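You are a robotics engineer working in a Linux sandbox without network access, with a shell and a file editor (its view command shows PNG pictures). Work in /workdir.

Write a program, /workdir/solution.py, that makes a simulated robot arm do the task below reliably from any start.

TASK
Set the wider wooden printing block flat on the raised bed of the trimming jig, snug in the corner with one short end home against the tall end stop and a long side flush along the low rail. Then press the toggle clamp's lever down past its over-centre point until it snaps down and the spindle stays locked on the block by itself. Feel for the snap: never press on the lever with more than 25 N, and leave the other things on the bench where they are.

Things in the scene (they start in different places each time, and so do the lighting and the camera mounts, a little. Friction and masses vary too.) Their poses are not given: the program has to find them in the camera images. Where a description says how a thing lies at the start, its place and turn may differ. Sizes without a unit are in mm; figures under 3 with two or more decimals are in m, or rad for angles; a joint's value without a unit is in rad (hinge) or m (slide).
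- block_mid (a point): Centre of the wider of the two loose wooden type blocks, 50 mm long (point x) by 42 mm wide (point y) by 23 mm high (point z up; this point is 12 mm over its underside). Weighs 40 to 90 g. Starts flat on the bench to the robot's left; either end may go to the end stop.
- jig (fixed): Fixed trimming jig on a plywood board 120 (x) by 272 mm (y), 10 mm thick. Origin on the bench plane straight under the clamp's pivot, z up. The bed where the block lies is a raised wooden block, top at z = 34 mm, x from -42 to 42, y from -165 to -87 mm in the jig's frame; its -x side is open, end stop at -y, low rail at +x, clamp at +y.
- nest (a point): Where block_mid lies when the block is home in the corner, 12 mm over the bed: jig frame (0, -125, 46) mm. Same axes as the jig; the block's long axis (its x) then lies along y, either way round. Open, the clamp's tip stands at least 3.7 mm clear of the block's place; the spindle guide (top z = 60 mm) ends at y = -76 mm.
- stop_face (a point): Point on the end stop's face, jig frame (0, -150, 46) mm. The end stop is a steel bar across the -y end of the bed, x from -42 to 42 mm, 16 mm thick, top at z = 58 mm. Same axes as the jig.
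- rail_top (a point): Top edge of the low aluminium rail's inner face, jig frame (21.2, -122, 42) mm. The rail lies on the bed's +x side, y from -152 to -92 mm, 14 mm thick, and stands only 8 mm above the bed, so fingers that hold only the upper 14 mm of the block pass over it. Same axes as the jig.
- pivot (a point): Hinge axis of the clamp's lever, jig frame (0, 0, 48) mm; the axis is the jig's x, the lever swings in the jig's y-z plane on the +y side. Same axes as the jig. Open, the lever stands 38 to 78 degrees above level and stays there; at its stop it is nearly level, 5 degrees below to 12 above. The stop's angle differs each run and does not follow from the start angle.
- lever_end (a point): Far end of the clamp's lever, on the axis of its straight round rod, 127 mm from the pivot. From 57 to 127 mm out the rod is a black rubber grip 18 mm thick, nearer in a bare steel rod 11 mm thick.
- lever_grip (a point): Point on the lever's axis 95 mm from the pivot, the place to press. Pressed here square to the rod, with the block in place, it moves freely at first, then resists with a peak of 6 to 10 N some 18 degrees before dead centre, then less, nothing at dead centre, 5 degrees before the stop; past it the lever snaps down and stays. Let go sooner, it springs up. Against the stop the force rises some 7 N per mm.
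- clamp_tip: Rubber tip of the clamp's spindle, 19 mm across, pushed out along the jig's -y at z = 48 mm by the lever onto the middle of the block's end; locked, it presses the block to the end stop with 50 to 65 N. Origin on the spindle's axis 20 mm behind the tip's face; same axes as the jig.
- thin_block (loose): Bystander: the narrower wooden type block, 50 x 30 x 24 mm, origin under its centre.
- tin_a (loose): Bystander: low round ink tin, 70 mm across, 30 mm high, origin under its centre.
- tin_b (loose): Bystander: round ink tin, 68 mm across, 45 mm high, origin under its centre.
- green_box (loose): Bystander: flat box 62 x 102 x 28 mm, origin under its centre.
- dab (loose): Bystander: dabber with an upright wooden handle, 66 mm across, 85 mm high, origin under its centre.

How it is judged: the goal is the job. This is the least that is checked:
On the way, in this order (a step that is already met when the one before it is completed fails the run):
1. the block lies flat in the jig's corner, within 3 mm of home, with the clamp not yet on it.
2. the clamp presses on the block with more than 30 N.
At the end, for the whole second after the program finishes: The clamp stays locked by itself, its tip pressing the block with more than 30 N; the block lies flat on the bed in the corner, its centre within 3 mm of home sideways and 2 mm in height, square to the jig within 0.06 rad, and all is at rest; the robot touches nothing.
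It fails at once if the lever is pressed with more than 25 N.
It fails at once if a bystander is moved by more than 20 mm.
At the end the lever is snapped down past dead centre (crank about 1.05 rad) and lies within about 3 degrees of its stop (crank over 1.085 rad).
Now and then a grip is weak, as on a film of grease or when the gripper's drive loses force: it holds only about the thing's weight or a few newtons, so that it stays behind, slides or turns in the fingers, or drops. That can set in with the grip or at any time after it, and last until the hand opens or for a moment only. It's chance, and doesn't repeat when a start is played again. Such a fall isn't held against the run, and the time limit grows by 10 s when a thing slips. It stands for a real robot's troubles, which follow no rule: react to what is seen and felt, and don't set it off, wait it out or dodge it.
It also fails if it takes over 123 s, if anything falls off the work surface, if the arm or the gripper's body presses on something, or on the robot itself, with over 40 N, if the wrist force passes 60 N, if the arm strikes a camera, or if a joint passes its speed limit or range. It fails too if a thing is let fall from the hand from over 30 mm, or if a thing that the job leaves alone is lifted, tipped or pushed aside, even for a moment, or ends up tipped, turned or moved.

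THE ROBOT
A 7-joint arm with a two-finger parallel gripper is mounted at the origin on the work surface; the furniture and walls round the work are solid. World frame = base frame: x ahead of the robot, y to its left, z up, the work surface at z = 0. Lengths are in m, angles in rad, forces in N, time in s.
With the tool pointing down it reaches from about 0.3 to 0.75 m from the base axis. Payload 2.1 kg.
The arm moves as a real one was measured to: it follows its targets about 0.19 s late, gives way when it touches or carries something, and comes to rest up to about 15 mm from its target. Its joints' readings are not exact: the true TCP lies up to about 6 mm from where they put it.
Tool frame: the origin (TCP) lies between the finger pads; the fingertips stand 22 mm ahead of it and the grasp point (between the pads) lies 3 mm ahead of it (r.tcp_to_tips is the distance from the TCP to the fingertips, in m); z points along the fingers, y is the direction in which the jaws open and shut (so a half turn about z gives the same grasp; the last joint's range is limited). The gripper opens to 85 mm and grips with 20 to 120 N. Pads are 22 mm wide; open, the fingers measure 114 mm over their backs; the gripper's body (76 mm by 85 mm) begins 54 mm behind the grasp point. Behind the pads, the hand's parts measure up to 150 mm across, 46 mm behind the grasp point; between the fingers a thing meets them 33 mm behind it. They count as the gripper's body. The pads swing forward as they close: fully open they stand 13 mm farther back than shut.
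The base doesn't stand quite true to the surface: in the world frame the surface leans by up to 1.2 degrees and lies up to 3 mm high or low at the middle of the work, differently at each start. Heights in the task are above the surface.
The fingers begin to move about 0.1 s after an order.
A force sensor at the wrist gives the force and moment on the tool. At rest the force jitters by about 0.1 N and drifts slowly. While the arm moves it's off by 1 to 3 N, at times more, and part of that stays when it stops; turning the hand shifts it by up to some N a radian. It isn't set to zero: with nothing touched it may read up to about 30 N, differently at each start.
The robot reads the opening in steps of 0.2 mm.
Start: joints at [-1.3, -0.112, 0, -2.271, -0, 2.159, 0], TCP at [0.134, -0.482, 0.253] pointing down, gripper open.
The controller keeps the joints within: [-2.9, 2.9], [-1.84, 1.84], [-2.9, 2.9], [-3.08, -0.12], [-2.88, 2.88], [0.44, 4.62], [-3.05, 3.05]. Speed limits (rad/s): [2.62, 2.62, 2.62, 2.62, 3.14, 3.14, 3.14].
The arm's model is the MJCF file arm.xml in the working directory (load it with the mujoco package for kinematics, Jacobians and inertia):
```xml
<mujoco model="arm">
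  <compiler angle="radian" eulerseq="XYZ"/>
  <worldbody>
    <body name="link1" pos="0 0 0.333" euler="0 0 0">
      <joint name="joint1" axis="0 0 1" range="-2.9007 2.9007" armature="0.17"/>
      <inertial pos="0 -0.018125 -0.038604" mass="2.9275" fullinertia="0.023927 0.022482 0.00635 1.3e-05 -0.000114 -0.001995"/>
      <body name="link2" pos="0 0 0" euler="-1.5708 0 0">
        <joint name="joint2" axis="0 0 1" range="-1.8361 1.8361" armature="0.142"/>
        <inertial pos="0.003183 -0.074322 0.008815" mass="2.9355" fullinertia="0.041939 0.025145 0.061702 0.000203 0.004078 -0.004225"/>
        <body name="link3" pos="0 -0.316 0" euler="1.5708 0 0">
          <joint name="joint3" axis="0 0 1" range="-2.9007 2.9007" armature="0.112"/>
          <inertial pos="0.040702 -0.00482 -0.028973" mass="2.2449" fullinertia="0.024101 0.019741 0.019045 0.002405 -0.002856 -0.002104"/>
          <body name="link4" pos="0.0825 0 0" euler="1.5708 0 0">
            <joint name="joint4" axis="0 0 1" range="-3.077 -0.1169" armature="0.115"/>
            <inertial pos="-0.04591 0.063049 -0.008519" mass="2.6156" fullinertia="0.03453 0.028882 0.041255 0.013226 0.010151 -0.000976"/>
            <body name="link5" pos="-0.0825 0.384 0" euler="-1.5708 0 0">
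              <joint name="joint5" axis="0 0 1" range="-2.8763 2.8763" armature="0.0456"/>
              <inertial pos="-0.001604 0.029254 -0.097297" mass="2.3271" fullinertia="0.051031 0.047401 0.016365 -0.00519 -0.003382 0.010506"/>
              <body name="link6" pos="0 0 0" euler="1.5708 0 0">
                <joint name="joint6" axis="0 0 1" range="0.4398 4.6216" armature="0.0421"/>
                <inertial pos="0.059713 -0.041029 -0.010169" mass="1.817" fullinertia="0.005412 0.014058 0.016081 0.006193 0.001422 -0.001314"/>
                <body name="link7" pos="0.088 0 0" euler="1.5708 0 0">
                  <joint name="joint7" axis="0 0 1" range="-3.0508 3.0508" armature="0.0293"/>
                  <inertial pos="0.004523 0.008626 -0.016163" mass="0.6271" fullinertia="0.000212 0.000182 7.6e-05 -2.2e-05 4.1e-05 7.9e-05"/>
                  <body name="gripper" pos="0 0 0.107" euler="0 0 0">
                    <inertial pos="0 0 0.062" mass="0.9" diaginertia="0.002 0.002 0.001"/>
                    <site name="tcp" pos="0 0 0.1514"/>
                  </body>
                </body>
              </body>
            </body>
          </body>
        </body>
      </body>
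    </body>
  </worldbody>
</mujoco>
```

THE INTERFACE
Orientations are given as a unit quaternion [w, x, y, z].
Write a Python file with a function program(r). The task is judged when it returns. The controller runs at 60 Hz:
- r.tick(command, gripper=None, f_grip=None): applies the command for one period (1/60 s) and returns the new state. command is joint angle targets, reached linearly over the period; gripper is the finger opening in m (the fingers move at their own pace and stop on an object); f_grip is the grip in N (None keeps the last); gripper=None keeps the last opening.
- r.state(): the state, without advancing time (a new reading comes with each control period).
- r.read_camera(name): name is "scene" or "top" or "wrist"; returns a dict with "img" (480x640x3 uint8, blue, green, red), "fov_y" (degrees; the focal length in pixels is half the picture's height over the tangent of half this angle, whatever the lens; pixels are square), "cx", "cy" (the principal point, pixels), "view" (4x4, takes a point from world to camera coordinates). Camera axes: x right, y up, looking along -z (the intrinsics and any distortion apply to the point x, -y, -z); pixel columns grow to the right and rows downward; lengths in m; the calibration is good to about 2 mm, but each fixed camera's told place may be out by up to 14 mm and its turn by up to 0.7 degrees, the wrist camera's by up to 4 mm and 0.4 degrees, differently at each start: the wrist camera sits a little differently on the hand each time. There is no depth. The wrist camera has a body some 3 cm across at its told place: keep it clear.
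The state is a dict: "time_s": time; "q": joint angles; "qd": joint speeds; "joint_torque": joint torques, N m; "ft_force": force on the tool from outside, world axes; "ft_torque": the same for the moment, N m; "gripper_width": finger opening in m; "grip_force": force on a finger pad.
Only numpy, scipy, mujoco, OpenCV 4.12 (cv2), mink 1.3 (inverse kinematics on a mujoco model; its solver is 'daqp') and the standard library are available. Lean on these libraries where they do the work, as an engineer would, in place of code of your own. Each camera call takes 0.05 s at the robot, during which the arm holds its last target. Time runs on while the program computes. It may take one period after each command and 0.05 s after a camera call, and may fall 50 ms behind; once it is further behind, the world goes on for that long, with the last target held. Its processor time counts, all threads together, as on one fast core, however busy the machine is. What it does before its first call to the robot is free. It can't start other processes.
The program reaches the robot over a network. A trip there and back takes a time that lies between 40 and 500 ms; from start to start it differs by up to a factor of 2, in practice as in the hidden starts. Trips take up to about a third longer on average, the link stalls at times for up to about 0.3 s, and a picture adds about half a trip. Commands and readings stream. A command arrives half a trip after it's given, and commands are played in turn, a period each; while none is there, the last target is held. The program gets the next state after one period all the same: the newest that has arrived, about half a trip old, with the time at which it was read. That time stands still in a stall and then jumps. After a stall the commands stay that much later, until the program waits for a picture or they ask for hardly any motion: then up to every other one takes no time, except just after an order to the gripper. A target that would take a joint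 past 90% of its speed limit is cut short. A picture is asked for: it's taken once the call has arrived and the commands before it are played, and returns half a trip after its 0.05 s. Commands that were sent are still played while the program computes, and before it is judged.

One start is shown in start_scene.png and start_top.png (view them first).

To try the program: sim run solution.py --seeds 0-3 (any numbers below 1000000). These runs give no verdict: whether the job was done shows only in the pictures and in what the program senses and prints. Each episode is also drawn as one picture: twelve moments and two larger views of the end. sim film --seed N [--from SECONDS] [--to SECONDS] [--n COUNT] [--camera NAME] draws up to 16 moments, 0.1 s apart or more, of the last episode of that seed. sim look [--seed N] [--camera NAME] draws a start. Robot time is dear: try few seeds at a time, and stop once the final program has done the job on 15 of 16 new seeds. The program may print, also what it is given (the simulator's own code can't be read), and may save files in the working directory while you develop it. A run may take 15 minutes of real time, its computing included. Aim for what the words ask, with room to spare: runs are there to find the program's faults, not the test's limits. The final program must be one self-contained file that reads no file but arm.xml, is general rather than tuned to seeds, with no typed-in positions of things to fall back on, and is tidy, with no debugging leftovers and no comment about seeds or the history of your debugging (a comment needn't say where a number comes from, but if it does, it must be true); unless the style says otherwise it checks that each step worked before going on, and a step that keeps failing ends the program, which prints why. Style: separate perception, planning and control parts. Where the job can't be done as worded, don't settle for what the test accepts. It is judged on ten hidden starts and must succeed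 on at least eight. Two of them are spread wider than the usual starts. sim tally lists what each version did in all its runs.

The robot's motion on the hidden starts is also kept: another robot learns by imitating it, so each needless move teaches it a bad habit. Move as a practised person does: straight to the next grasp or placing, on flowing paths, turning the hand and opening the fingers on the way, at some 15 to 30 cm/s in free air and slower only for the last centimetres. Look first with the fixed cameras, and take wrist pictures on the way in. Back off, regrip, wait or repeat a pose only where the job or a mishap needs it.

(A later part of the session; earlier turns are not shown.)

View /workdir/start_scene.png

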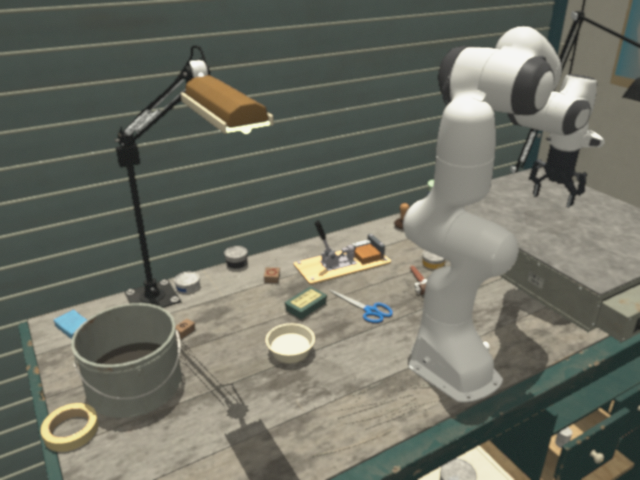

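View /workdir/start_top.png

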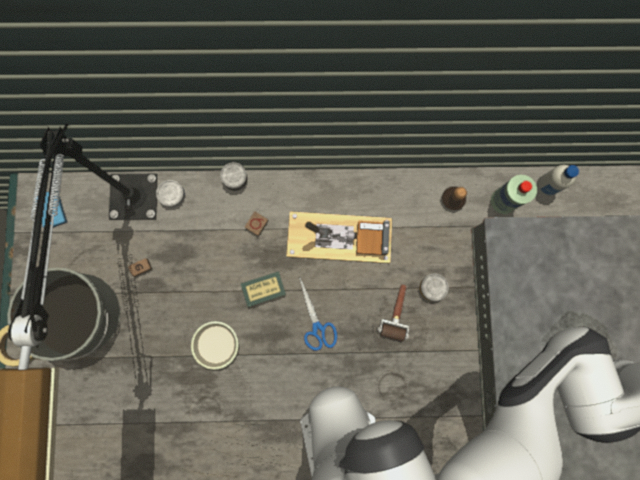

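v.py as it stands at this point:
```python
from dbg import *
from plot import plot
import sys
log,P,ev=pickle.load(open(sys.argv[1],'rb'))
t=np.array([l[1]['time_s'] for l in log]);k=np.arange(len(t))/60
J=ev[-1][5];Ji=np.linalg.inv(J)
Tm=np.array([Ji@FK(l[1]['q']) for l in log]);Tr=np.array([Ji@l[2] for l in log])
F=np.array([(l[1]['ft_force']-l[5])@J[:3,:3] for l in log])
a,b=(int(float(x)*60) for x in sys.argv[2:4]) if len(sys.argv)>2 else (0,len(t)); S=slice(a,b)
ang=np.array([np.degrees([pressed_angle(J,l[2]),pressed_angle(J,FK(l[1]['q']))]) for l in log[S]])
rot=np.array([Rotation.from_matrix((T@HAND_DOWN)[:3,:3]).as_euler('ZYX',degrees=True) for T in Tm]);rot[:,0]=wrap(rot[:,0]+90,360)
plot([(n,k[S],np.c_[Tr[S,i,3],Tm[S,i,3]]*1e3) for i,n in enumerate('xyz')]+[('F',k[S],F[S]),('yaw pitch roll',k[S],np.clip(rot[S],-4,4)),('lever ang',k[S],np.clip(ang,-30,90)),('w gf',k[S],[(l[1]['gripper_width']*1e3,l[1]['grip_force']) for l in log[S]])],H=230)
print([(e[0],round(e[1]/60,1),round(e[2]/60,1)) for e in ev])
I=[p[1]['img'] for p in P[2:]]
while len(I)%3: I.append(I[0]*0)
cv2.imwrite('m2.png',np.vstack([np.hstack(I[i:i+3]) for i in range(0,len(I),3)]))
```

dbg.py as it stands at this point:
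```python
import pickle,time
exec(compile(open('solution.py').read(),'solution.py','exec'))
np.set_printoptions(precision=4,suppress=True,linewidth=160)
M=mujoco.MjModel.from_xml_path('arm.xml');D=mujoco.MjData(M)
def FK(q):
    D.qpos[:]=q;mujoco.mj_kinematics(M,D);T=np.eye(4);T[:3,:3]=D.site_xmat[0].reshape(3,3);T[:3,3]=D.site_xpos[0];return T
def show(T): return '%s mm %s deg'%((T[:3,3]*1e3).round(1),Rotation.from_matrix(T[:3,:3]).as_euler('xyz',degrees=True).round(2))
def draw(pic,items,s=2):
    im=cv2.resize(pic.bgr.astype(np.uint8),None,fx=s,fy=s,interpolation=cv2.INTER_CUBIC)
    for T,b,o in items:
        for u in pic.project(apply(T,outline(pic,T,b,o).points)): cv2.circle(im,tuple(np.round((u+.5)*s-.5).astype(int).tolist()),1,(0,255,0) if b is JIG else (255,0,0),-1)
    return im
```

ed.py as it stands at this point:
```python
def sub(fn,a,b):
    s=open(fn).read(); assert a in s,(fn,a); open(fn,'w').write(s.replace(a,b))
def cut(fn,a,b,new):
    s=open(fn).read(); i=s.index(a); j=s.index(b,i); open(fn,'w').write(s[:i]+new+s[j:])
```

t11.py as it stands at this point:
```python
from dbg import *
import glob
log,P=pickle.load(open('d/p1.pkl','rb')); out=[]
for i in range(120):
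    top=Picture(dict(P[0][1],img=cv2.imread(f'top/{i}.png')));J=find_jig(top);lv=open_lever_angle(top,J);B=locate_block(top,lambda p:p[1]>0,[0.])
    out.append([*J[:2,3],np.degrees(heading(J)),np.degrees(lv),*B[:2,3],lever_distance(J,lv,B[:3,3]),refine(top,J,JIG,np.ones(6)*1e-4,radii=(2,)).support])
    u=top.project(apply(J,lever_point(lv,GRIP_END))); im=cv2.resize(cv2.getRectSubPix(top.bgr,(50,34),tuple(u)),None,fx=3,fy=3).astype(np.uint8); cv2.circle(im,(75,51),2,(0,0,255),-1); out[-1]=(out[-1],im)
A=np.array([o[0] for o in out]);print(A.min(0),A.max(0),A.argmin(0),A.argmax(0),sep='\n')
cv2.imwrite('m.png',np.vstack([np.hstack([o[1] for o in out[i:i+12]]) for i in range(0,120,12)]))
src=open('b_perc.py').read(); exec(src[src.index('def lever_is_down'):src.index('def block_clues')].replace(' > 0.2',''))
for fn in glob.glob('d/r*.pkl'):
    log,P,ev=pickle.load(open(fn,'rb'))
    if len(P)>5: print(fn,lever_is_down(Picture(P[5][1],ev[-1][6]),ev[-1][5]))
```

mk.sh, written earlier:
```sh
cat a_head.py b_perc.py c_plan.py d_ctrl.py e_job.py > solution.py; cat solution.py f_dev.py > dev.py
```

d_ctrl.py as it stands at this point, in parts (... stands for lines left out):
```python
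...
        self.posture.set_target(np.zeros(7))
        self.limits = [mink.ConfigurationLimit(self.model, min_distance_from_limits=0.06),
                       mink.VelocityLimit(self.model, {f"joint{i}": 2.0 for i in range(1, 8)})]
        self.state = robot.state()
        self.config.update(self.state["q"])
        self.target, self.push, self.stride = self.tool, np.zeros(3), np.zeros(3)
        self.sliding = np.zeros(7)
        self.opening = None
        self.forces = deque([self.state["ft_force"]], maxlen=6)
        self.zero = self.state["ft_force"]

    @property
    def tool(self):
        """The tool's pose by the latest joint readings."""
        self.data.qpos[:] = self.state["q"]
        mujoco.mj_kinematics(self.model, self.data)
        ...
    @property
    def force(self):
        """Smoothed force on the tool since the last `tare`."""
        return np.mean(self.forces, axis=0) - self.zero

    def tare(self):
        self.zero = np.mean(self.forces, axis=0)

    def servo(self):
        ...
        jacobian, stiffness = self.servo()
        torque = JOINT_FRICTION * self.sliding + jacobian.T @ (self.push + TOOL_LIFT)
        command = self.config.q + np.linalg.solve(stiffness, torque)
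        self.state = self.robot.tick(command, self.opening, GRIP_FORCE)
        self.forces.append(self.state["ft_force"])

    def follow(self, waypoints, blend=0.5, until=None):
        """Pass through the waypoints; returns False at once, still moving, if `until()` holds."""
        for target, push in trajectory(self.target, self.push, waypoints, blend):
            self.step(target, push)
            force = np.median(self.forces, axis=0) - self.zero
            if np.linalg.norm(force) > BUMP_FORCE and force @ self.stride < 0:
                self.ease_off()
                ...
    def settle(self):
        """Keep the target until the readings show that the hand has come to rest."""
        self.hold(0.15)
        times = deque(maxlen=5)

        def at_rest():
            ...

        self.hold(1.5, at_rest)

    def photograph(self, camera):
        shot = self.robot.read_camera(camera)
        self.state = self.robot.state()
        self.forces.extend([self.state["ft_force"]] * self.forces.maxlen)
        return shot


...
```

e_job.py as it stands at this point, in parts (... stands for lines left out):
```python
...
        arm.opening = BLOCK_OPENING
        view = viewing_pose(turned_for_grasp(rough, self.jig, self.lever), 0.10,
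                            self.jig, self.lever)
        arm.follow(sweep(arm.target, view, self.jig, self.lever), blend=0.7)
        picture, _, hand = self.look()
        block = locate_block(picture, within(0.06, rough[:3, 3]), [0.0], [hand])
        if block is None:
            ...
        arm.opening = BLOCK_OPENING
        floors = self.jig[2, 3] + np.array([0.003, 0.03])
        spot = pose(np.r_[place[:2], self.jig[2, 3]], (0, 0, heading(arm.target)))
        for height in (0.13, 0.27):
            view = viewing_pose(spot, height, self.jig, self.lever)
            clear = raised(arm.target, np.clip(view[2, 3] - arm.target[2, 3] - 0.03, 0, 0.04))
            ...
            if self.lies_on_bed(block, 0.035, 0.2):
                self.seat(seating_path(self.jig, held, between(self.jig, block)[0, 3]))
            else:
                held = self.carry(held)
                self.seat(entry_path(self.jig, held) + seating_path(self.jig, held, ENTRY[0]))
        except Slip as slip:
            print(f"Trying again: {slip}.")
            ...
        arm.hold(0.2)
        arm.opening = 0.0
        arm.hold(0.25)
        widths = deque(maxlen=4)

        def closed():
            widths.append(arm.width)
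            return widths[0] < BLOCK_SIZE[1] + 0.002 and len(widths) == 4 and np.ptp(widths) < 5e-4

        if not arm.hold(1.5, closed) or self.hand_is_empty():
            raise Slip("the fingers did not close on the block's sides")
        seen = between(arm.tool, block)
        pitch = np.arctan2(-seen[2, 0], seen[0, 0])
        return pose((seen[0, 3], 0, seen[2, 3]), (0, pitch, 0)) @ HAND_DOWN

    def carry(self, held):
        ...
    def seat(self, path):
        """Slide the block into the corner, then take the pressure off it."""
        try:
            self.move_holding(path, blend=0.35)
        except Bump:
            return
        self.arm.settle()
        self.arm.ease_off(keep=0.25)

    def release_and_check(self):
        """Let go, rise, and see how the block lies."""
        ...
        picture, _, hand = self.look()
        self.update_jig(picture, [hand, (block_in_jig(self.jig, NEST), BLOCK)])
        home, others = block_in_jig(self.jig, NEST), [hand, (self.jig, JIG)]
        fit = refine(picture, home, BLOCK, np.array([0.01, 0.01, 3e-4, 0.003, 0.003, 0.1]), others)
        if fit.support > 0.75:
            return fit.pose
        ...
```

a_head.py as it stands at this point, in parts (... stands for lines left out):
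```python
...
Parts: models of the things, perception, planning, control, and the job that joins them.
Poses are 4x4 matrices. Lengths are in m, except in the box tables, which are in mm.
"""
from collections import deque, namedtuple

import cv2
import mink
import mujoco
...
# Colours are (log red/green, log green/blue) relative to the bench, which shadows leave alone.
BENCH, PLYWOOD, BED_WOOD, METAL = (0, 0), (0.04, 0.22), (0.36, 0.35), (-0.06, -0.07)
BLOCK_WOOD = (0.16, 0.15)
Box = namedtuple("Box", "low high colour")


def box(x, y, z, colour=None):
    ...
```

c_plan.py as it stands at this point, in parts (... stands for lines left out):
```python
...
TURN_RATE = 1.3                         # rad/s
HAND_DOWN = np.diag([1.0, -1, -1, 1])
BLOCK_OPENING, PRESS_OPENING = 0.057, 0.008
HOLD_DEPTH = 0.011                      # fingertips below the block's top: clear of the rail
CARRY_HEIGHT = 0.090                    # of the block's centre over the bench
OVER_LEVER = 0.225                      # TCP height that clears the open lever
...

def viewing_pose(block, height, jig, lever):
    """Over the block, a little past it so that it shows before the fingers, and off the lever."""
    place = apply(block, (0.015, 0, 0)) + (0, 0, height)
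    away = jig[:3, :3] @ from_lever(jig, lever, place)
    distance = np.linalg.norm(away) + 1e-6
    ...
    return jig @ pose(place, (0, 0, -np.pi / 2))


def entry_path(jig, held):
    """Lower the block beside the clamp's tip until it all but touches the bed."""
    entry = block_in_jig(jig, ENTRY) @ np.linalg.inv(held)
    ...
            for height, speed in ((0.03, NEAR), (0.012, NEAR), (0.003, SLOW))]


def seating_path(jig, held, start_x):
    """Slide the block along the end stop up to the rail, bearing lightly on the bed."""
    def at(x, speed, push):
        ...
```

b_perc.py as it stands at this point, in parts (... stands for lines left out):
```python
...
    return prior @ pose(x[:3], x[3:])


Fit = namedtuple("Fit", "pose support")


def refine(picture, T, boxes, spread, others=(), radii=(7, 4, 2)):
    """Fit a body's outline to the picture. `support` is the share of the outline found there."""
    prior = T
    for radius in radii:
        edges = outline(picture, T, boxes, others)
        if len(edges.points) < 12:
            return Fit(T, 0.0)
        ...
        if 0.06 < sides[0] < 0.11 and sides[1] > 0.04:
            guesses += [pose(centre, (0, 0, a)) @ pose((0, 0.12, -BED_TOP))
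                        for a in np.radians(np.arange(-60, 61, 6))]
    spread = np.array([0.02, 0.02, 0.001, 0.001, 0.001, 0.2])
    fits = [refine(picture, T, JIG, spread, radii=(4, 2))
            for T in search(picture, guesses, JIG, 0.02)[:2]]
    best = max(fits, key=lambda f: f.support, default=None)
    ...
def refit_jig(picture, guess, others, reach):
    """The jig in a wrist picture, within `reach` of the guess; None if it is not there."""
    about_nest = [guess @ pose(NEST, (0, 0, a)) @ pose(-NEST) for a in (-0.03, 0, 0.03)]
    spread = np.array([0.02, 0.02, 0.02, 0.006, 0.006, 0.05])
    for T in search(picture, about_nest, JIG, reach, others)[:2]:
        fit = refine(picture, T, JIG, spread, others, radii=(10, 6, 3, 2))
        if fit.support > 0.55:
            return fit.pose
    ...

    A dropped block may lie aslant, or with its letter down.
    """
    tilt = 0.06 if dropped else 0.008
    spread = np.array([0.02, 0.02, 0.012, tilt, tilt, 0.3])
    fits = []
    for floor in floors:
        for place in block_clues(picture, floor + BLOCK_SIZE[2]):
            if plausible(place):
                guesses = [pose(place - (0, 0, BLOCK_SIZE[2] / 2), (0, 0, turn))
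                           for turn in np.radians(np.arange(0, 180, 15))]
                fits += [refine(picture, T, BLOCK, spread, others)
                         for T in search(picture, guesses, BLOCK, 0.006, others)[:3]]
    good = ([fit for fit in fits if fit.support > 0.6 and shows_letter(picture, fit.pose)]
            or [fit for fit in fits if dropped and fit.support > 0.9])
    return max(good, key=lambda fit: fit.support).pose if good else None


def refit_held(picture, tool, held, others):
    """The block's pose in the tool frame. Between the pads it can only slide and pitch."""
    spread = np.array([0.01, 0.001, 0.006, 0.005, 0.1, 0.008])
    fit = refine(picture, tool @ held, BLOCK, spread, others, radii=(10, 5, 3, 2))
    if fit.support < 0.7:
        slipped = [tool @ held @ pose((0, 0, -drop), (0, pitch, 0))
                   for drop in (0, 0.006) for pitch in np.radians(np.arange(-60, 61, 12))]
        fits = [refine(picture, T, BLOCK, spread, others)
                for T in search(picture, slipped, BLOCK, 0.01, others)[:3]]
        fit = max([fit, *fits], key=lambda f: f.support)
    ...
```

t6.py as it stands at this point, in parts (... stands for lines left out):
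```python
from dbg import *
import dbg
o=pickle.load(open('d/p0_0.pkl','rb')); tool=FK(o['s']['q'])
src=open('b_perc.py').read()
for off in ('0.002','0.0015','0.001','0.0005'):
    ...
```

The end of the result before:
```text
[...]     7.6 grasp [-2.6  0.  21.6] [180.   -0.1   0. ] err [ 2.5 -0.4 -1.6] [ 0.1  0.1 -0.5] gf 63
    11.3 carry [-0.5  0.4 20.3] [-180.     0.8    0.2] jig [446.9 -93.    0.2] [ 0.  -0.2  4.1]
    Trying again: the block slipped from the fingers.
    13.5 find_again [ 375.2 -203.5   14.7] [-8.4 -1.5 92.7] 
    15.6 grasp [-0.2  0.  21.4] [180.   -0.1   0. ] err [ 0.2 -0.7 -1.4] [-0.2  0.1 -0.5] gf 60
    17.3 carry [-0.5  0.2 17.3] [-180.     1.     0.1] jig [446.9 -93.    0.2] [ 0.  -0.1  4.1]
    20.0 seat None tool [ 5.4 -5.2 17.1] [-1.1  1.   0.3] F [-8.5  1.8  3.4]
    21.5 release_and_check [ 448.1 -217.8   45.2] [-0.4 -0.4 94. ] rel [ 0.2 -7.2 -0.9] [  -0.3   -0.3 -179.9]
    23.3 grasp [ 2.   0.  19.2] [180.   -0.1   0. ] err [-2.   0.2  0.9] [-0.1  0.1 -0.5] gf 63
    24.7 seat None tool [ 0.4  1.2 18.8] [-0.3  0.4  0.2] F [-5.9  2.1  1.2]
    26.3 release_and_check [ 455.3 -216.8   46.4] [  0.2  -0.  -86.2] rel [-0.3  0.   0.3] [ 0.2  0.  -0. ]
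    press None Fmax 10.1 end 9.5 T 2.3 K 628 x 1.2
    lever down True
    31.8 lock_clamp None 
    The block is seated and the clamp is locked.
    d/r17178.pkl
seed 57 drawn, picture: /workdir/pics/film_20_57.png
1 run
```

```bash
cd /workdir; python v.py d/r93441.pkl 7.5 15;  python v.py d/r93441.pkl 11.5 13.5 >/dev/null; python - <<'E'
from dbg import *
log,P,ev=pickle.load(open('d/r93441.pkl','rb'))
e=[e for e in ev if e[0]=='seat'][0]
for l in log[e[1]-14:e[2]+5]: print(round(l[1]['time_s'],3),(l[1]['ft_force']-l[5]).round(1),l[1]['gripper_width'],l[1]['grip_force'],l[6])
E
```

View /workdir/m2.png

View /workdir/pics/film_20_57.png

```text
[('survey', 0.0, 0.0), ('approach', 0.0, 4.4), ('grasp', 4.4, 6.3), ('find_again', 9.3, 10.1), ('grasp', 10.1, 11.8), ('seat', 11.8, 12.1), ('release_and_check', 12.1, 13.3), ('grasp', 13.3, 15.2), ('seat', 15.2, 17.3), ('release_and_check', 17.3, 18.4), ('lock_clamp', 18.4, 23.6)]
14.742 [-0.2  0.   0.1] 0.057021 0.0 0.0
14.758 [-0.3 -0.1  0.1] 0.057021 0.0 0.0
14.767 [-0.5 -0.  -0.3] 0.057021 0.0 0.0
14.792 [-0.3 -0.1  0.6] 0.057021 0.0 0.0
14.808 [-0.5  0.2  0.1] 0.057021 0.0 0.0
14.825 [0.1 0.3 0.1] 0.057021 0.0 0.0
14.9 [-0.3  0.   0.1] 0.049922 0.0 0.0
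14.917 [0.3 0.5 0.9] 0.047403 0.23517432622611523 0.0
14.933 [-0.2  0.1  0.8] 0.045113 0.0 0.0
14.95 [0.3 0.  1. ] 0.042594 0.15280141029506922 0.0
14.958 [-6.1  0.3 27. ] 0.041449 22.005990743637085 0.0
14.958 [-6.1  0.3 27. ] 0.041449 22.005990743637085 0.0
14.958 [-6.1  0.3 27. ] 0.041449 22.005990743637085 0.0
14.958 [-6.1  0.3 27. ] 0.041449 22.005990743637085 0.0
14.975 [-0.2  1.3  0.4] 0.040533 62.91471004486084 0.0
14.992 [0.3 1.3 0.4] 0.040533 62.60018348693848 0.0
15.008 [0.6 0.9 0.6] 0.040533 62.5951087474823 0.0
15.025 [0.2 0.9 0.3] 0.040533 62.59937524795532 0.0
15.042 [ 0.3  0.6 -0.6] 0.040533 62.60295867919922 0.0
15.058 [-0.4  0.5 -1.1] 0.040533 62.60409951210022 0.0
15.075 [ 0.3  0.6 -0.4] 0.040533 62.60327696800232 0.0
15.133 [-0.1  0.4 -0.6] 0.040533 62.6038134098053 0.0
15.15 [-0.2  0.  -0.1] 0.040533 62.603477239608765 0.0
15.167 [ 0.3  0.1 -0.5] 0.040533 62.6041316986084 0.0
15.183 [-0.1 -0.2 -0.4] 0.040533 62.60393500328064 0.0
15.2 [-0.1  0.1 -0.3] 0.040533 62.604403495788574 0.0
15.208 [ 0.1 -0.2 -0.5] 0.040533 62.60477542877197 0.0
15.208 [ 0.1 -0.2 -0.5] 0.040533 62.60477542877197 0.057
15.208 [ 0.1 -0.2 -0.5] 0.040533 62.60477542877197 0.057
15.208 [ 0.1 -0.2 -0.5] 0.040533 62.60477542877197 0.057
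15.208 [ 0.1 -0.2 -0.5] 0.040533 62.60477542877197 0.057
15.208 [ 0.1 -0.2 -0.5] 0.040533 62.60477542877197 0.057
```

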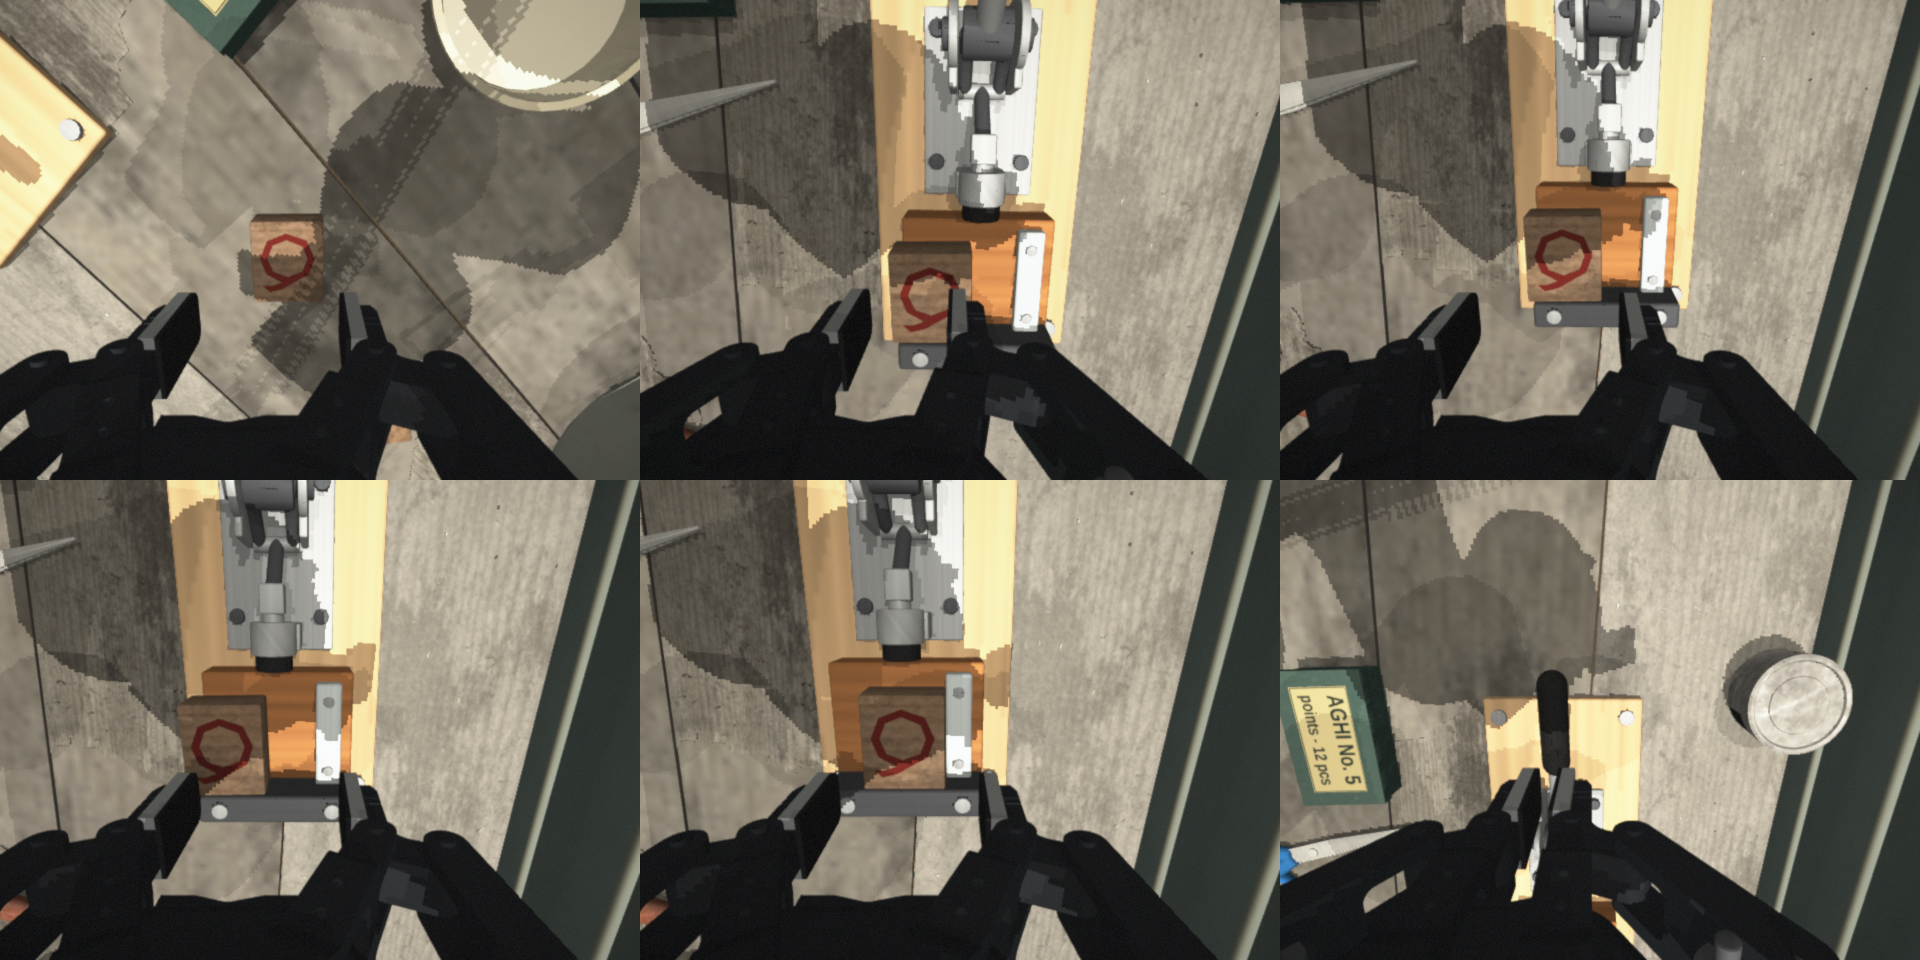

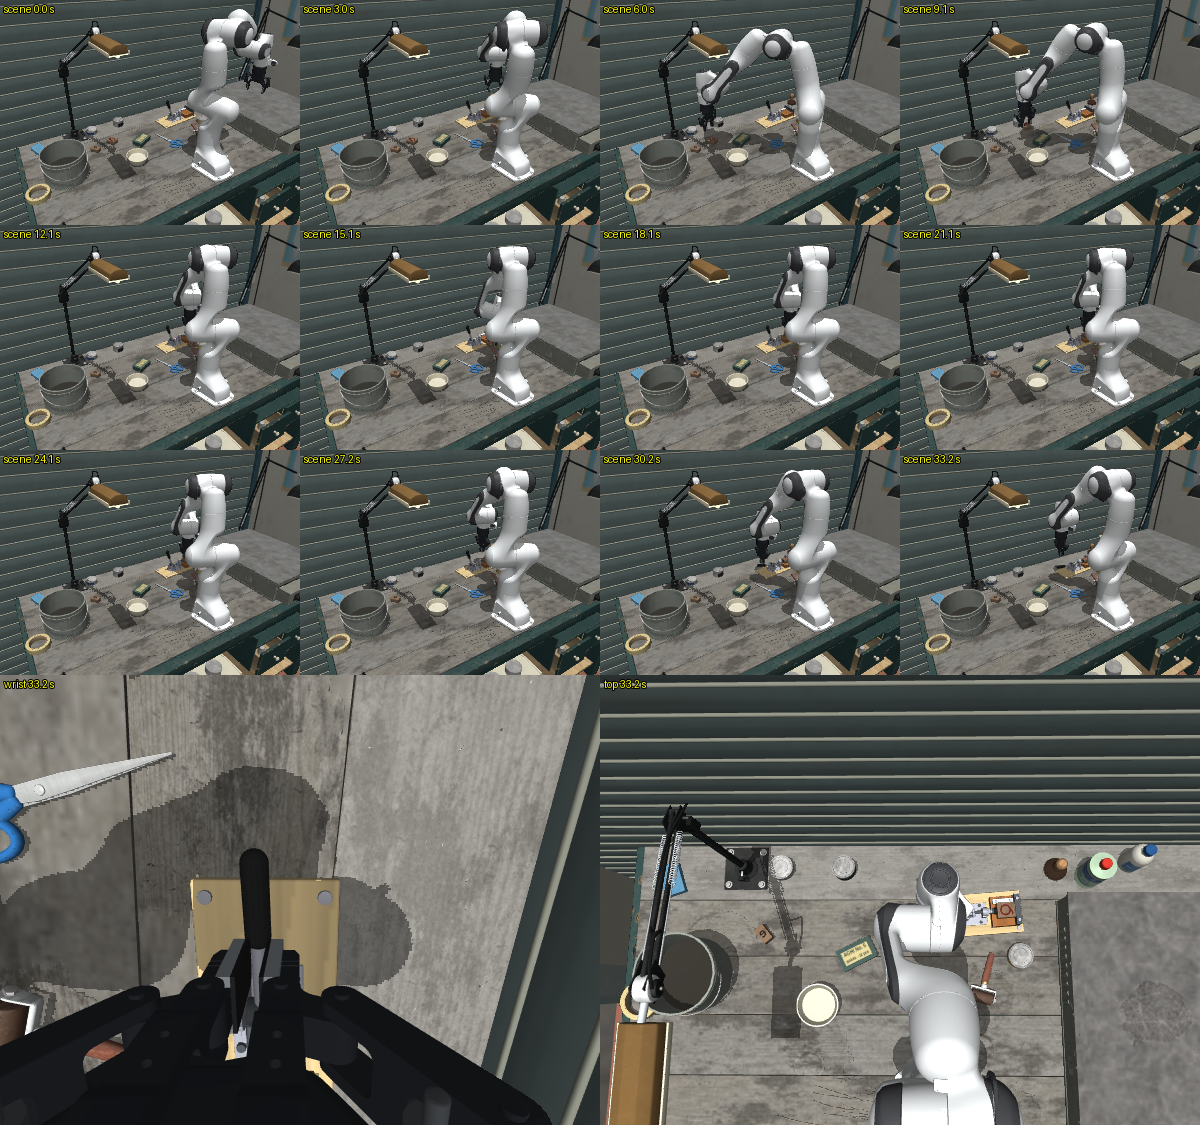

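```bash
cd /workdir; python - <<'E'
from ed import *
sub('d_ctrl.py','''        self.state = self.robot.tick(command, self.opening, GRIP_FORCE)
        self.forces.append(self.state["ft_force"])
''','''        state = self.robot.tick(command, self.opening, GRIP_FORCE)
        if state["time_s"] > self.state["time_s"]:      # a stalled link repeats its last reading
            self.recent.append(state)
''')
sub('d_ctrl.py','''        self.state = robot.state()
''','''        self.recent = deque([robot.state()], maxlen=5)
''')
sub('d_ctrl.py','''        self.forces = deque([self.state["ft_force"]], maxlen=6)
''','')
sub('d_ctrl.py','''    @property
    def tool(self):''','''    @property
    def state(self):
        return self.recent[-1]

    def readings(self, key):
        return np.array([state[key] for state in self.recent])

    @property
    def tool(self):''')
sub('d_ctrl.py','''        return np.mean(self.forces, axis=0) - self.zero''','''        return np.median(self.readings("ft_force"), axis=0) - self.zero''')
sub('d_ctrl.py','''        self.zero = np.mean(self.forces, axis=0)''','''        self.zero = self.state["ft_force"]''')
sub('d_ctrl.py','force = np.median(self.forces, axis=0) - self.zero','force = self.force')
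cut('d_ctrl.py','        times = deque','    def photograph','''        self.hold(1.5, lambda: np.abs(self.readings("qd")).max() < 0.012)

''')
sub('d_ctrl.py','''        self.state = self.robot.state()
        self.forces.extend([self.state["ft_force"]] * self.forces.maxlen)
''','''        self.recent.extend([self.robot.state()] * self.recent.maxlen)
''')
cut('e_job.py','        widths = deque','        if not arm.hold(1.5','''
        def closed():
            widths = arm.readings("gripper_width")
            return widths[-1] < BLOCK_SIZE[1] + 0.002 and np.ptp(widths[-3:]) < 5e-4

''')
sub('e_job.py','''        pitch = np.arctan2(-seen[2, 0], seen[0, 0])
        return pose((seen[0, 3], 0, seen[2, 3]), (0, pitch, 0)) @ HAND_DOWN''','''        return held_at((seen[0, 3], 0, seen[2, 3]), pitch_of(seen))''')
sub('e_job.py','''                held = self.carry(held)
                self.seat(entry_path(self.jig, held) + seating_path(self.jig, held, ENTRY[0]))''','''                self.seat(placing_path(self.jig, self.carry(held)))''')
sub('e_job.py','''        arm.follow(sweep(arm.target, view, self.jig, self.lever), blend=0.7)
''','''        with suppress(Bump):        # the block can be measured from wherever the hand stopped
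            arm.follow(sweep(arm.target, view, self.jig, self.lever), blend=0.7)
''')
sub('e_job.py','''        try:
            self.move_holding(path, blend=0.35)
        except Bump:
            return
        self.arm.settle()
        self.arm.ease_off(keep=0.25)''','''        with suppress(Bump):        # the look that follows tells whether it got there
            self.move_holding(path, blend=0.35)
            self.arm.settle()
            self.arm.ease_off(keep=0.25)''')
sub('e_job.py','(0.13, 0.27)','(0.125, 0.27)')
sub('a_head.py','namedtuple\n','namedtuple\nfrom contextlib import suppress\n')
sub('c_plan.py','HOLD_DEPTH = 0.011                      # fingertips below the block\'s top: clear of the rail','HOLD_DEPTH = 0.0085                     # fingertips below the block\'s top: well clear of the rail\nMOST_TILT = np.radians(15)              # of the hand at the jig')
sub('c_plan.py','apply(block, (0.015, 0, 0))','apply(block, (0.008, 0, 0))')
cut('c_plan.py','def entry_path','def seating_path','''def pitch_of(held):
    """How far the block is turned in the fingers, about the line between the pads."""
    return np.arctan2(-held[2, 0], held[0, 0])


def held_at(position, pitch):
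    """The block's pose in the tool frame."""
    return pose(position, (0, pitch, 0)) @ HAND_DOWN


def placing_path(jig, held):
    """Lower the block beside the clamp's tip and seat it, tilting the hand to level it.

    A block that has turned too far in the fingers for that is only set down on the bed.
    """
    excess = abs(pitch_of(held)) - MOST_TILT
    if excess > 0:
        held = held_at(held[:3, 3], np.sign(pitch_of(held)) * MOST_TILT)
        corner = BLOCK_SIZE @ (np.sin(excess), 0, np.cos(excess) - 1) / 2
        down = block_in_jig(jig, ENTRY + (0.005, -0.003, corner)) @ np.linalg.inv(held)
        return [Waypoint(raised(down, 0.012), NEAR), Waypoint(down, TOUCH)]
    entry = block_in_jig(jig, ENTRY) @ np.linalg.inv(held)
    descent = [Waypoint(raised(entry, height), speed)
               for height, speed in ((0.03, NEAR), (0.012, NEAR), (0.003, SLOW))]
    return descent + seating_path(jig, held, ENTRY[0])


''')
cut('b_perc.py','    tilt = 0.06 if dropped','    good = (','''    fits = []
    for floor in floors:
        for place in filter(plausible, block_clues(picture, floor + BLOCK_SIZE[2])):
            guesses = [pose(place - (0, 0, BLOCK_SIZE[2] / 2), (0, 0, turn))
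                       for turn in np.radians(np.arange(0, 180, 15))]
            for T in search(picture, guesses, BLOCK, 0.006, others)[:3]:
                fits.append(refine(picture, T, BLOCK, LYING_LEVEL, others))
                if dropped and fits[-1].support < 0.9:
                    aslant = refine(picture, T, BLOCK, LYING_ASLANT, others, radii=(10, 7, 4, 2))
                    fits.append(Fit(aslant.pose, aslant.support - 0.06))    # level is likelier
''')
sub('b_perc.py','Fit = namedtuple("Fit", "pose support")\n','''Fit = namedtuple("Fit", "pose support")

# How far a fit may stray from its guess: along the body's x, y, z, and about them.
LYING_LEVEL = np.array([0.02, 0.02, 0.012, 0.008, 0.008, 0.3])
LYING_ASLANT = np.array([0.02, 0.02, 0.012, 0.15, 0.15, 0.3])
ON_KNOWN_PLANE = np.array([0.02, 0.02, 0.0003, 0.002, 0.002, 0.2])
BETWEEN_PADS = np.array([0.01, 0.001, 0.006, 0.005, 0.1, 0.008])
''')
sub('b_perc.py','''    spread = np.array([0.02, 0.02, 0.001, 0.001, 0.001, 0.2])
    fits = [refine(picture, T, JIG, spread,''','''    fits = [refine(picture, T, JIG, ON_KNOWN_PLANE,''')
sub('b_perc.py','''    spread = np.array([0.02, 0.02, 0.02, 0.006, 0.006, 0.05])
''','')
sub('b_perc.py','refine(picture, T, JIG, spread, others','refine(picture, T, JIG, LYING_LEVEL, others')
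sub('b_perc.py','''    spread = np.array([0.01, 0.001, 0.006, 0.005, 0.1, 0.008])
    fit = refine(picture, tool @ held, BLOCK, spread,''','''    fit = refine(picture, tool @ held, BLOCK, BETWEEN_PADS,''')
sub('b_perc.py','refine(picture, T, BLOCK, spread, others)\n                for T in search(picture, slipped','refine(picture, T, BLOCK, BETWEEN_PADS, others)\n                for T in search(picture, slipped')
sub('e_job.py','np.array([0.01, 0.01, 3e-4, 0.003, 0.003, 0.1])','ON_KNOWN_PLANE')
E
sh mk.sh; cat > t12.py <<'E'
from dbg import *
import glob
# replay perception on stored wrist pictures
for fn in sorted(glob.glob('d/r*.pkl')):
    log,P,ev=pickle.load(open(fn,'rb')); m=ev[0][6]; he=between(Picture(P[1][1],m).camera,FK(P[1][2]['q']))
    for e in ev:
        if e[0] not in('find_again','release_and_check','carry'): continue
        p=P[e[3]-1]; pic=Picture(p[1],m); tool=pic.camera@he; hand=(tool,hand_boxes(p[2]['gripper_width'])); J=e[5]; oth=[hand,(J,JIG)]
        if e[0]=='find_again':
            t=time.time();B=locate_block(pic,within(.3,e[4][:3,3]),J[2,3]+np.array([.003,.03]),oth,True); print(fn,'again',show(B),show(e[4]),round(time.time()-t,2))
        elif e[0]=='carry':
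            f=refine(pic,tool@e[4],BLOCK,BETWEEN_PADS,oth); print(fn,'held %.2f'%f.support,'jig %.2f'%refine(pic,J,JIG,LYING_LEVEL,[hand,(tool@e[4],BLOCK)]).support,end=' ')
        else:
            f=refine(pic,block_in_jig(J,NEST),BLOCK,ON_KNOWN_PLANE,oth); print('home %.2f'%f.support,'jig %.2f'%refine(pic,J,JIG,LYING_LEVEL,[hand,(f.pose,BLOCK)]).support,show(between(block_in_jig(J,NEST),f.pose)))
o=pickle.load(open('d/p0_0.pkl','rb')); tool=FK(o['s']['q']); R=[]
for i in range(24):
    sh=dict(o['wrist'],img=cv2.imread(f'w/{i}.png'));m=calibrate_wrist(sh,tool);R.append(m[:3,3]*1e3)
print(np.mean(R,0),np.abs(R).max(0))
E
python t12.py; python t11.py | head -4
```

```bash
cd /workdir; mkdir -p old; mv d/r*.pkl old/; sim run dev.py --seeds 6,39,65,98,29,111 | grep -v drawn; python t8.py d/r*.pkl | grep pkl
```

```text
d/r09807.pkl held 0.93 jig 0.92 home 0.99 jig 0.94 [-0.4 -0.  -0.3] mm [-0.06  0.   -0.14] deg
d/r15851.pkl held 0.98 jig 0.98 home 0.99 jig 1.00 [-0.3 -0.   0.3] mm [ 0.11 -0.    0.1 ] deg
d/r17178.pkl held 0.96 jig 1.00 d/r17178.pkl again [ 375.2 -203.2   15.1] mm [-0.16 -0.13 92.85] deg [ 375.2 -203.5   14.7] mm [-8.38 -1.5  92.73] deg 1.0
d/r17178.pkl held 0.97 jig 0.99 home 0.58 jig 0.98 [-0.3  0.2  0.1] mm [ 0.    0.   -0.08] deg
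home 1.00 jig 1.00 [-0.3  0.   0.3] mm [ 0.09  0.   -0.04] deg
d/r19968.pkl held 0.90 jig 0.99 home 0.99 jig 0.99 [-0.5 -0.1  0.4] mm [ 0.11 -0.    0.05] deg
d/r31641.pkl held 0.98 jig 1.00 home 0.99 jig 1.00 [-0.1 -0.1  0.3] mm [ 0.08  0.01 -0.12] deg
d/r34869.pkl held 0.98 jig 1.00 home 0.99 jig 0.95 [-0.8  0.1  0.3] mm [ 0.1   0.   -0.26] deg
d/r48093.pkl held 0.90 jig 0.97 home 0.99 jig 0.95 [-0.4  0.   0.3] mm [-0.01  0.   -0.26] deg
d/r50063.pkl again [379.3  17.   13. ] mm [ -0.08  -0.15 157.98] deg [379.9  17.   11.4] mm [  0.15  -3.16 158.03] deg 0.84
d/r50063.pkl held 0.91 jig 0.99 home 0.51 jig 0.96 [-0.3  0.3  0.1] mm [ 0.  0. -0.] deg
home 0.99 jig 1.00 [-0.3 -0.   0.3] mm [-0.    0.   -0.34] deg
d/r63320.pkl held 0.95 jig 0.98 home 1.00 jig 1.00 [-0.  -0.1  0.2] mm [ 0.1   0.01 -0.06] deg
d/r66222.pkl held 0.92 jig 0.96 home 0.99 jig 1.00 [-0.2  0.1  0.3] mm [ 0.09 -0.   -0.22] deg
d/r81464.pkl held 0.98 jig 0.95 home 0.99 jig 0.96 [-0.4  0.   0.1] mm [ 0.08  0.   -0.07] deg
d/r83688.pkl held 0.92 jig 0.88 home 0.99 jig 1.00 [-0.2 -0.   0.2] mm [ 0.08 -0.01  0.09] deg
d/r92175.pkl held 0.92 jig 0.78 home 0.99 jig 0.89 [-0.2 -0.2  0.4] mm [ 0.1  -0.    0.08] deg
d/r92718.pkl again [538.2 174.2  22.3] mm [ -0.14   0.14 139.77] deg [538.  174.4  22.5] mm [ -0.33   2.29 139.87] deg 0.6
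d/r92718.pkl held 0.94 jig 0.92 home 0.99 jig 0.98 [-0.3 -0.2  0.3] mm [ 0.1  -0.   -0.18] deg
d/r93441.pkl again [465.7 -11.4  46.2] mm [ 0.14  0.03 95.01] deg [465.6 -11.4  46. ] mm [ 0.88  0.58 94.9 ] deg 0.75
home 0.46 jig 0.85 [-0.7  0.1  0.1] mm [-0.    0.    0.16] deg
home 0.99 jig 1.00 [-0.3 -0.1  0.2] mm [ 0.08  0.   -0.19] deg
[ 0.2814  0.0568 -0.0389] [3.6261 3.9009 3.2881]
[  0.393   -0.1447 -15.924   54.       0.2936   0.1617   0.1127   0.7949]
[ 0.55    0.136  13.199  78.      0.5625  0.4579  0.4988  0.95  ]
[57 60  9 15 98 83 15 22]
[ 6 73 74 73 32  6 39 91]
```

```text
seed 6: ran (23.64 s, 0.84 s of it while the program computed)
  peaks (forces smoothed over 0.04 s; joint_speed as a share of its limit): {'wrist_N': 9.7, 'joint_speed': 0.25}
  printed:
    0.9 survey [434.6 448.6   9.7] [ 0.   0.  10.1] jig [576.8 -72.3  -0.1] [ 0.   0.  -1.5] lever 66
    6.3 approach [440.7 450.9  18.8] [-0.  -0.1  8.1] 
    8.1 grasp [-2.   0.  24.2] [180.  -0.   0.] err [ 2.  -0.6 -1.7] [ 0.2  0.  -0.5] gf 64
    12.1 carry [-0.6  0.5 23.2] [-179.9   -1.4    0.2] jig [576.6 -69.9   1.6] [-0.4  1.1 -1.9]
    15.1 seat None tool [ 0.9  0.8 25. ] [-0.3 -0.4 -0. ] F [-6.7  4.5  1.7]
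    16.6 release_and_check [ 573.1 -194.4   48.6] [ -1.3  -0.5 -92.3] rel [ 0.  -0.1  0.4] [ 0.   0.  -0.3]
    press None Fmax 10.4 end 9.6 T 2.4 K 488 x 0.8
    lever down True
    22.1 lock_clamp None 
    The block is seated and the clamp is locked.
    d/r99580.pkl
seed 39: ran (23.87 s, 0.88 s of it while the program computed)
  peaks (forces smoothed over 0.04 s; joint_speed as a share of its limit): {'wrist_N': 9.29, 'joint_speed': 0.25}
  printed:
    1.1 survey [413.  428.5   8.6] [ 0.  -0.  -7.8] jig [ 518.7 -127.2   -0. ] [ 0.   0.  -5.7] lever 68
    6.3 approach [412.5 427.6  19.5] [-0.3  0.4 -0.8] 
    8.1 grasp [-2.7  0.  24.4] [180.   -0.2   0. ] err [ 2.6 -0.5 -1.9] [0.  0.2 0.2] gf 63
    12.2 carry [-2.4  0.2 21.4] [-179.8    1.     0.7] jig [ 515.6 -124.4    0.3] [ 0.5 -0.4 -5.9]
    15.2 seat None tool [ 2.6  1.3 26.7] [-1.9  0.6  0.9] F [-6.7  4.5  1.5]
    16.8 release_and_check [ 502.  -248.5   45.4] [  0.4   0.7 -96. ] rel [-0.3 -0.1  0.5] [ 0.1 -0.   0. ]
    press None Fmax 11.5 end 6.4 T 2.6 K 532 x 0.7
    lever down True
    22.5 lock_clamp None 
    The block is seated and the clamp is locked.
    d/r62993.pkl
seed 65: ran (23.81 s, 0.59 s of it while the program computed)
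  peaks (forces smoothed over 0.04 s; joint_speed as a share of its limit): {'wrist_N': 11.16, 'joint_speed': 0.25}
  printed:
    1.1 survey [539.9 224.8  11.6] [ -0.    0.  116.8] jig [561.5 -15.8  -0. ] [ 0.  -0.  -8.1] lever 60
    5.9 approach [534.5 218.1  11. ] [  0.5  -0.1 118.8] 
    7.9 grasp [-0.   0.  23.9] [180.    0.1   0. ] err [ 0.1 -1.2 -1.3] [-0.1 -0.1  0.2] gf 63
    11.0 carry [ 0.1  0.3 21.3] [-179.9   -0.3    0.4] jig [558.7 -20.    2.5] [ 0.1  0.2 -8.1]
    13.9 seat None tool [ 0.   0.3 21.3] [-0.4 -0.   0. ] F [-5.4  5.6  4.2]
    15.6 release_and_check [ 540.9 -143.2   48.3] [ -0.2   0.4 -98.3] rel [-0.7 -0.   0.2] [ 0.1 -0.   0.2]
    press None Fmax 9.8 end -3.3 T 3.5 K 500 x -0.6
    lever down True
    22.3 lock_clamp None 
    The block is seated and the clamp is locked.
    d/r28189.pkl
seed 98: ran (23.89 s, 0.79 s of it while the program computed)
  peaks (forces smoothed over 0.04 s; joint_speed as a share of its limit): {'wrist_N': 11.32, 'joint_speed': 0.24}
  printed:
    0.9 survey [334.2 396.4  12.5] [ -0.   -0.  170.7] jig [543.7 -10.5  -0.1] [ 0.   0.  -5.7] lever 59
    6.0 approach [341.  400.7  15.1] [ -0.2   0.2 169.6] 
    7.8 grasp [-1.7  0.  23.6] [180.    0.1   0. ] err [ 1.8 -1.5 -1.1] [ 0.1 -0.1 -0.5] gf 63
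    11.3 carry [-0.6  0.4 22. ] [-180.    -0.6    0.3] jig [546.4 -10.7   2.7] [ 0.3 -0.  -6.2]
    14.2 seat None tool [ 0.7  1.2 23.4] [-1.2 -0.5  0.1] F [-7.7  2.4  3.2]
    15.7 release_and_check [ 532.5 -134.9   48.1] [  0.2   0.1 -96.3] rel [-0.1  0.1  0.3] [ 0.1  0.  -0.1]
    press None Fmax 9.3 end -1.5 T 3.6 K 512 x 0.5
    lever down True
    22.5 lock_clamp None 
    The block is seated and the clamp is locked.
    d/r81536.pkl
seed 29: ran (23.03 s, 0.38 s of it while the program computed)
  peaks (forces smoothed over 0.04 s; joint_speed as a share of its limit): {'wrist_N': 17.3, 'joint_speed': 0.29}
  printed:
    1.0 survey [351.9 214.2  12.7] [0.  0.  2.9] jig [528.  -16.6  -0.1] [ 0.  0. 14.] lever 67
    5.7 approach [362.7 217.3  11.4] [-0.2 -0.2  2.6] 
    7.6 grasp [-2.   0.  23.4] [180.    0.1   0. ] err [ 2.  -1.5 -0.8] [ 0.3 -0.1 -0.1] gf 62
    10.8 carry [-0.6  0.1 21.6] [-179.9   -0.6    0.3] jig [535.1 -21.4   5.5] [-0.7  0.4 13.3]
    13.9 seat None tool [-0.4  0.6 24.7] [-0.4  0.7  0.2] F [-9.9  2.8  9.3]
    15.6 release_and_check [ 562.9 -141.4   54.9] [ -0.3  -1.2 -76.9] rel [-0.6  0.   0.2] [ 0.1 -0.  -0. ]
    press None Fmax 10.4 end 8.9 T 2.7 K 534 x 0.7
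    lever down True
    21.5 lock_clamp None 
    The block is seated and the clamp is locked.
    d/r26587.pkl
seed 111: ran (22.82 s, 0.33 s of it while the program computed)
  peaks (forces smoothed over 0.04 s; joint_speed as a share of its limit): {'wrist_N': 9.9, 'joint_speed': 0.3}
  printed:
    1.2 survey [414.5 164.    5.2] [ 0.  -0.  16.9] jig [474.8  -8.3  -0. ] [-0.   0.   4.1] lever 65
    5.6 approach [414.6 178.1  14.2] [ 0.1  0.  17.3] 
    7.4 grasp [-2.9  0.  23.1] [180.   -0.1   0. ] err [ 2.8  0.7 -0.6] [-0.   0.1  0.1] gf 63
    10.5 carry [-1.1  0.4 21.8] [179.7  -1.5  -0. ] jig [476.5   5.2   5.3] [-0.3  0.3  4.4]
    13.4 seat None tool [ 0.8  0.2 22.2] [ 0.3 -0.8 -1. ] F [-5.   5.1  5.2]
    15.1 release_and_check [ 486.  -118.3   52.1] [ -0.2  -0.4 -85.9] rel [-0.5  0.   0.2] [ 0.1 -0.  -0.1]
    press None Fmax 12.2 end 4.1 T 3.2 K 577 x 0.0
    lever down True
    21.4 lock_clamp None 
    The block is seated and the clamp is locked.
    d/r99115.pkl
6 run
d/r26587.pkl grasp lat 1.5 long 2.0 deep 0.7 | berth 103 | entry [-26.3  14.4] [-26.8  15.2] | lever x 2.1 r 94
d/r28189.pkl grasp lat 2.5 long 0.4 deep 0.6 | berth 94 | entry [-35.6   6.8] [-36.5   7.5] | lever x -0.5 r 95
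d/r62993.pkl grasp lat 2.7 long 2.6 deep 1.0 | berth 97 | entry [-30.6   4.3] [-31.3   4. ] | lever x 2.4 r 95
d/r81536.pkl grasp lat 2.2 long 1.8 deep 1.4 | berth 102 | entry [-29.3  16.2] [-30.2  16.4] | lever x 0.2 r 94
d/r99115.pkl grasp lat 1.2 long 2.8 deep 1.0 | berth 96 | entry [-35.4  10.3] [-37.   11.1] | lever x 0.9 r 94
d/r99580.pkl grasp lat 2.0 long 2.0 deep 1.0 | berth 97 | entry [-28.3  11.8] [-28.9  12.3] | lever x 1.2 r 94
```

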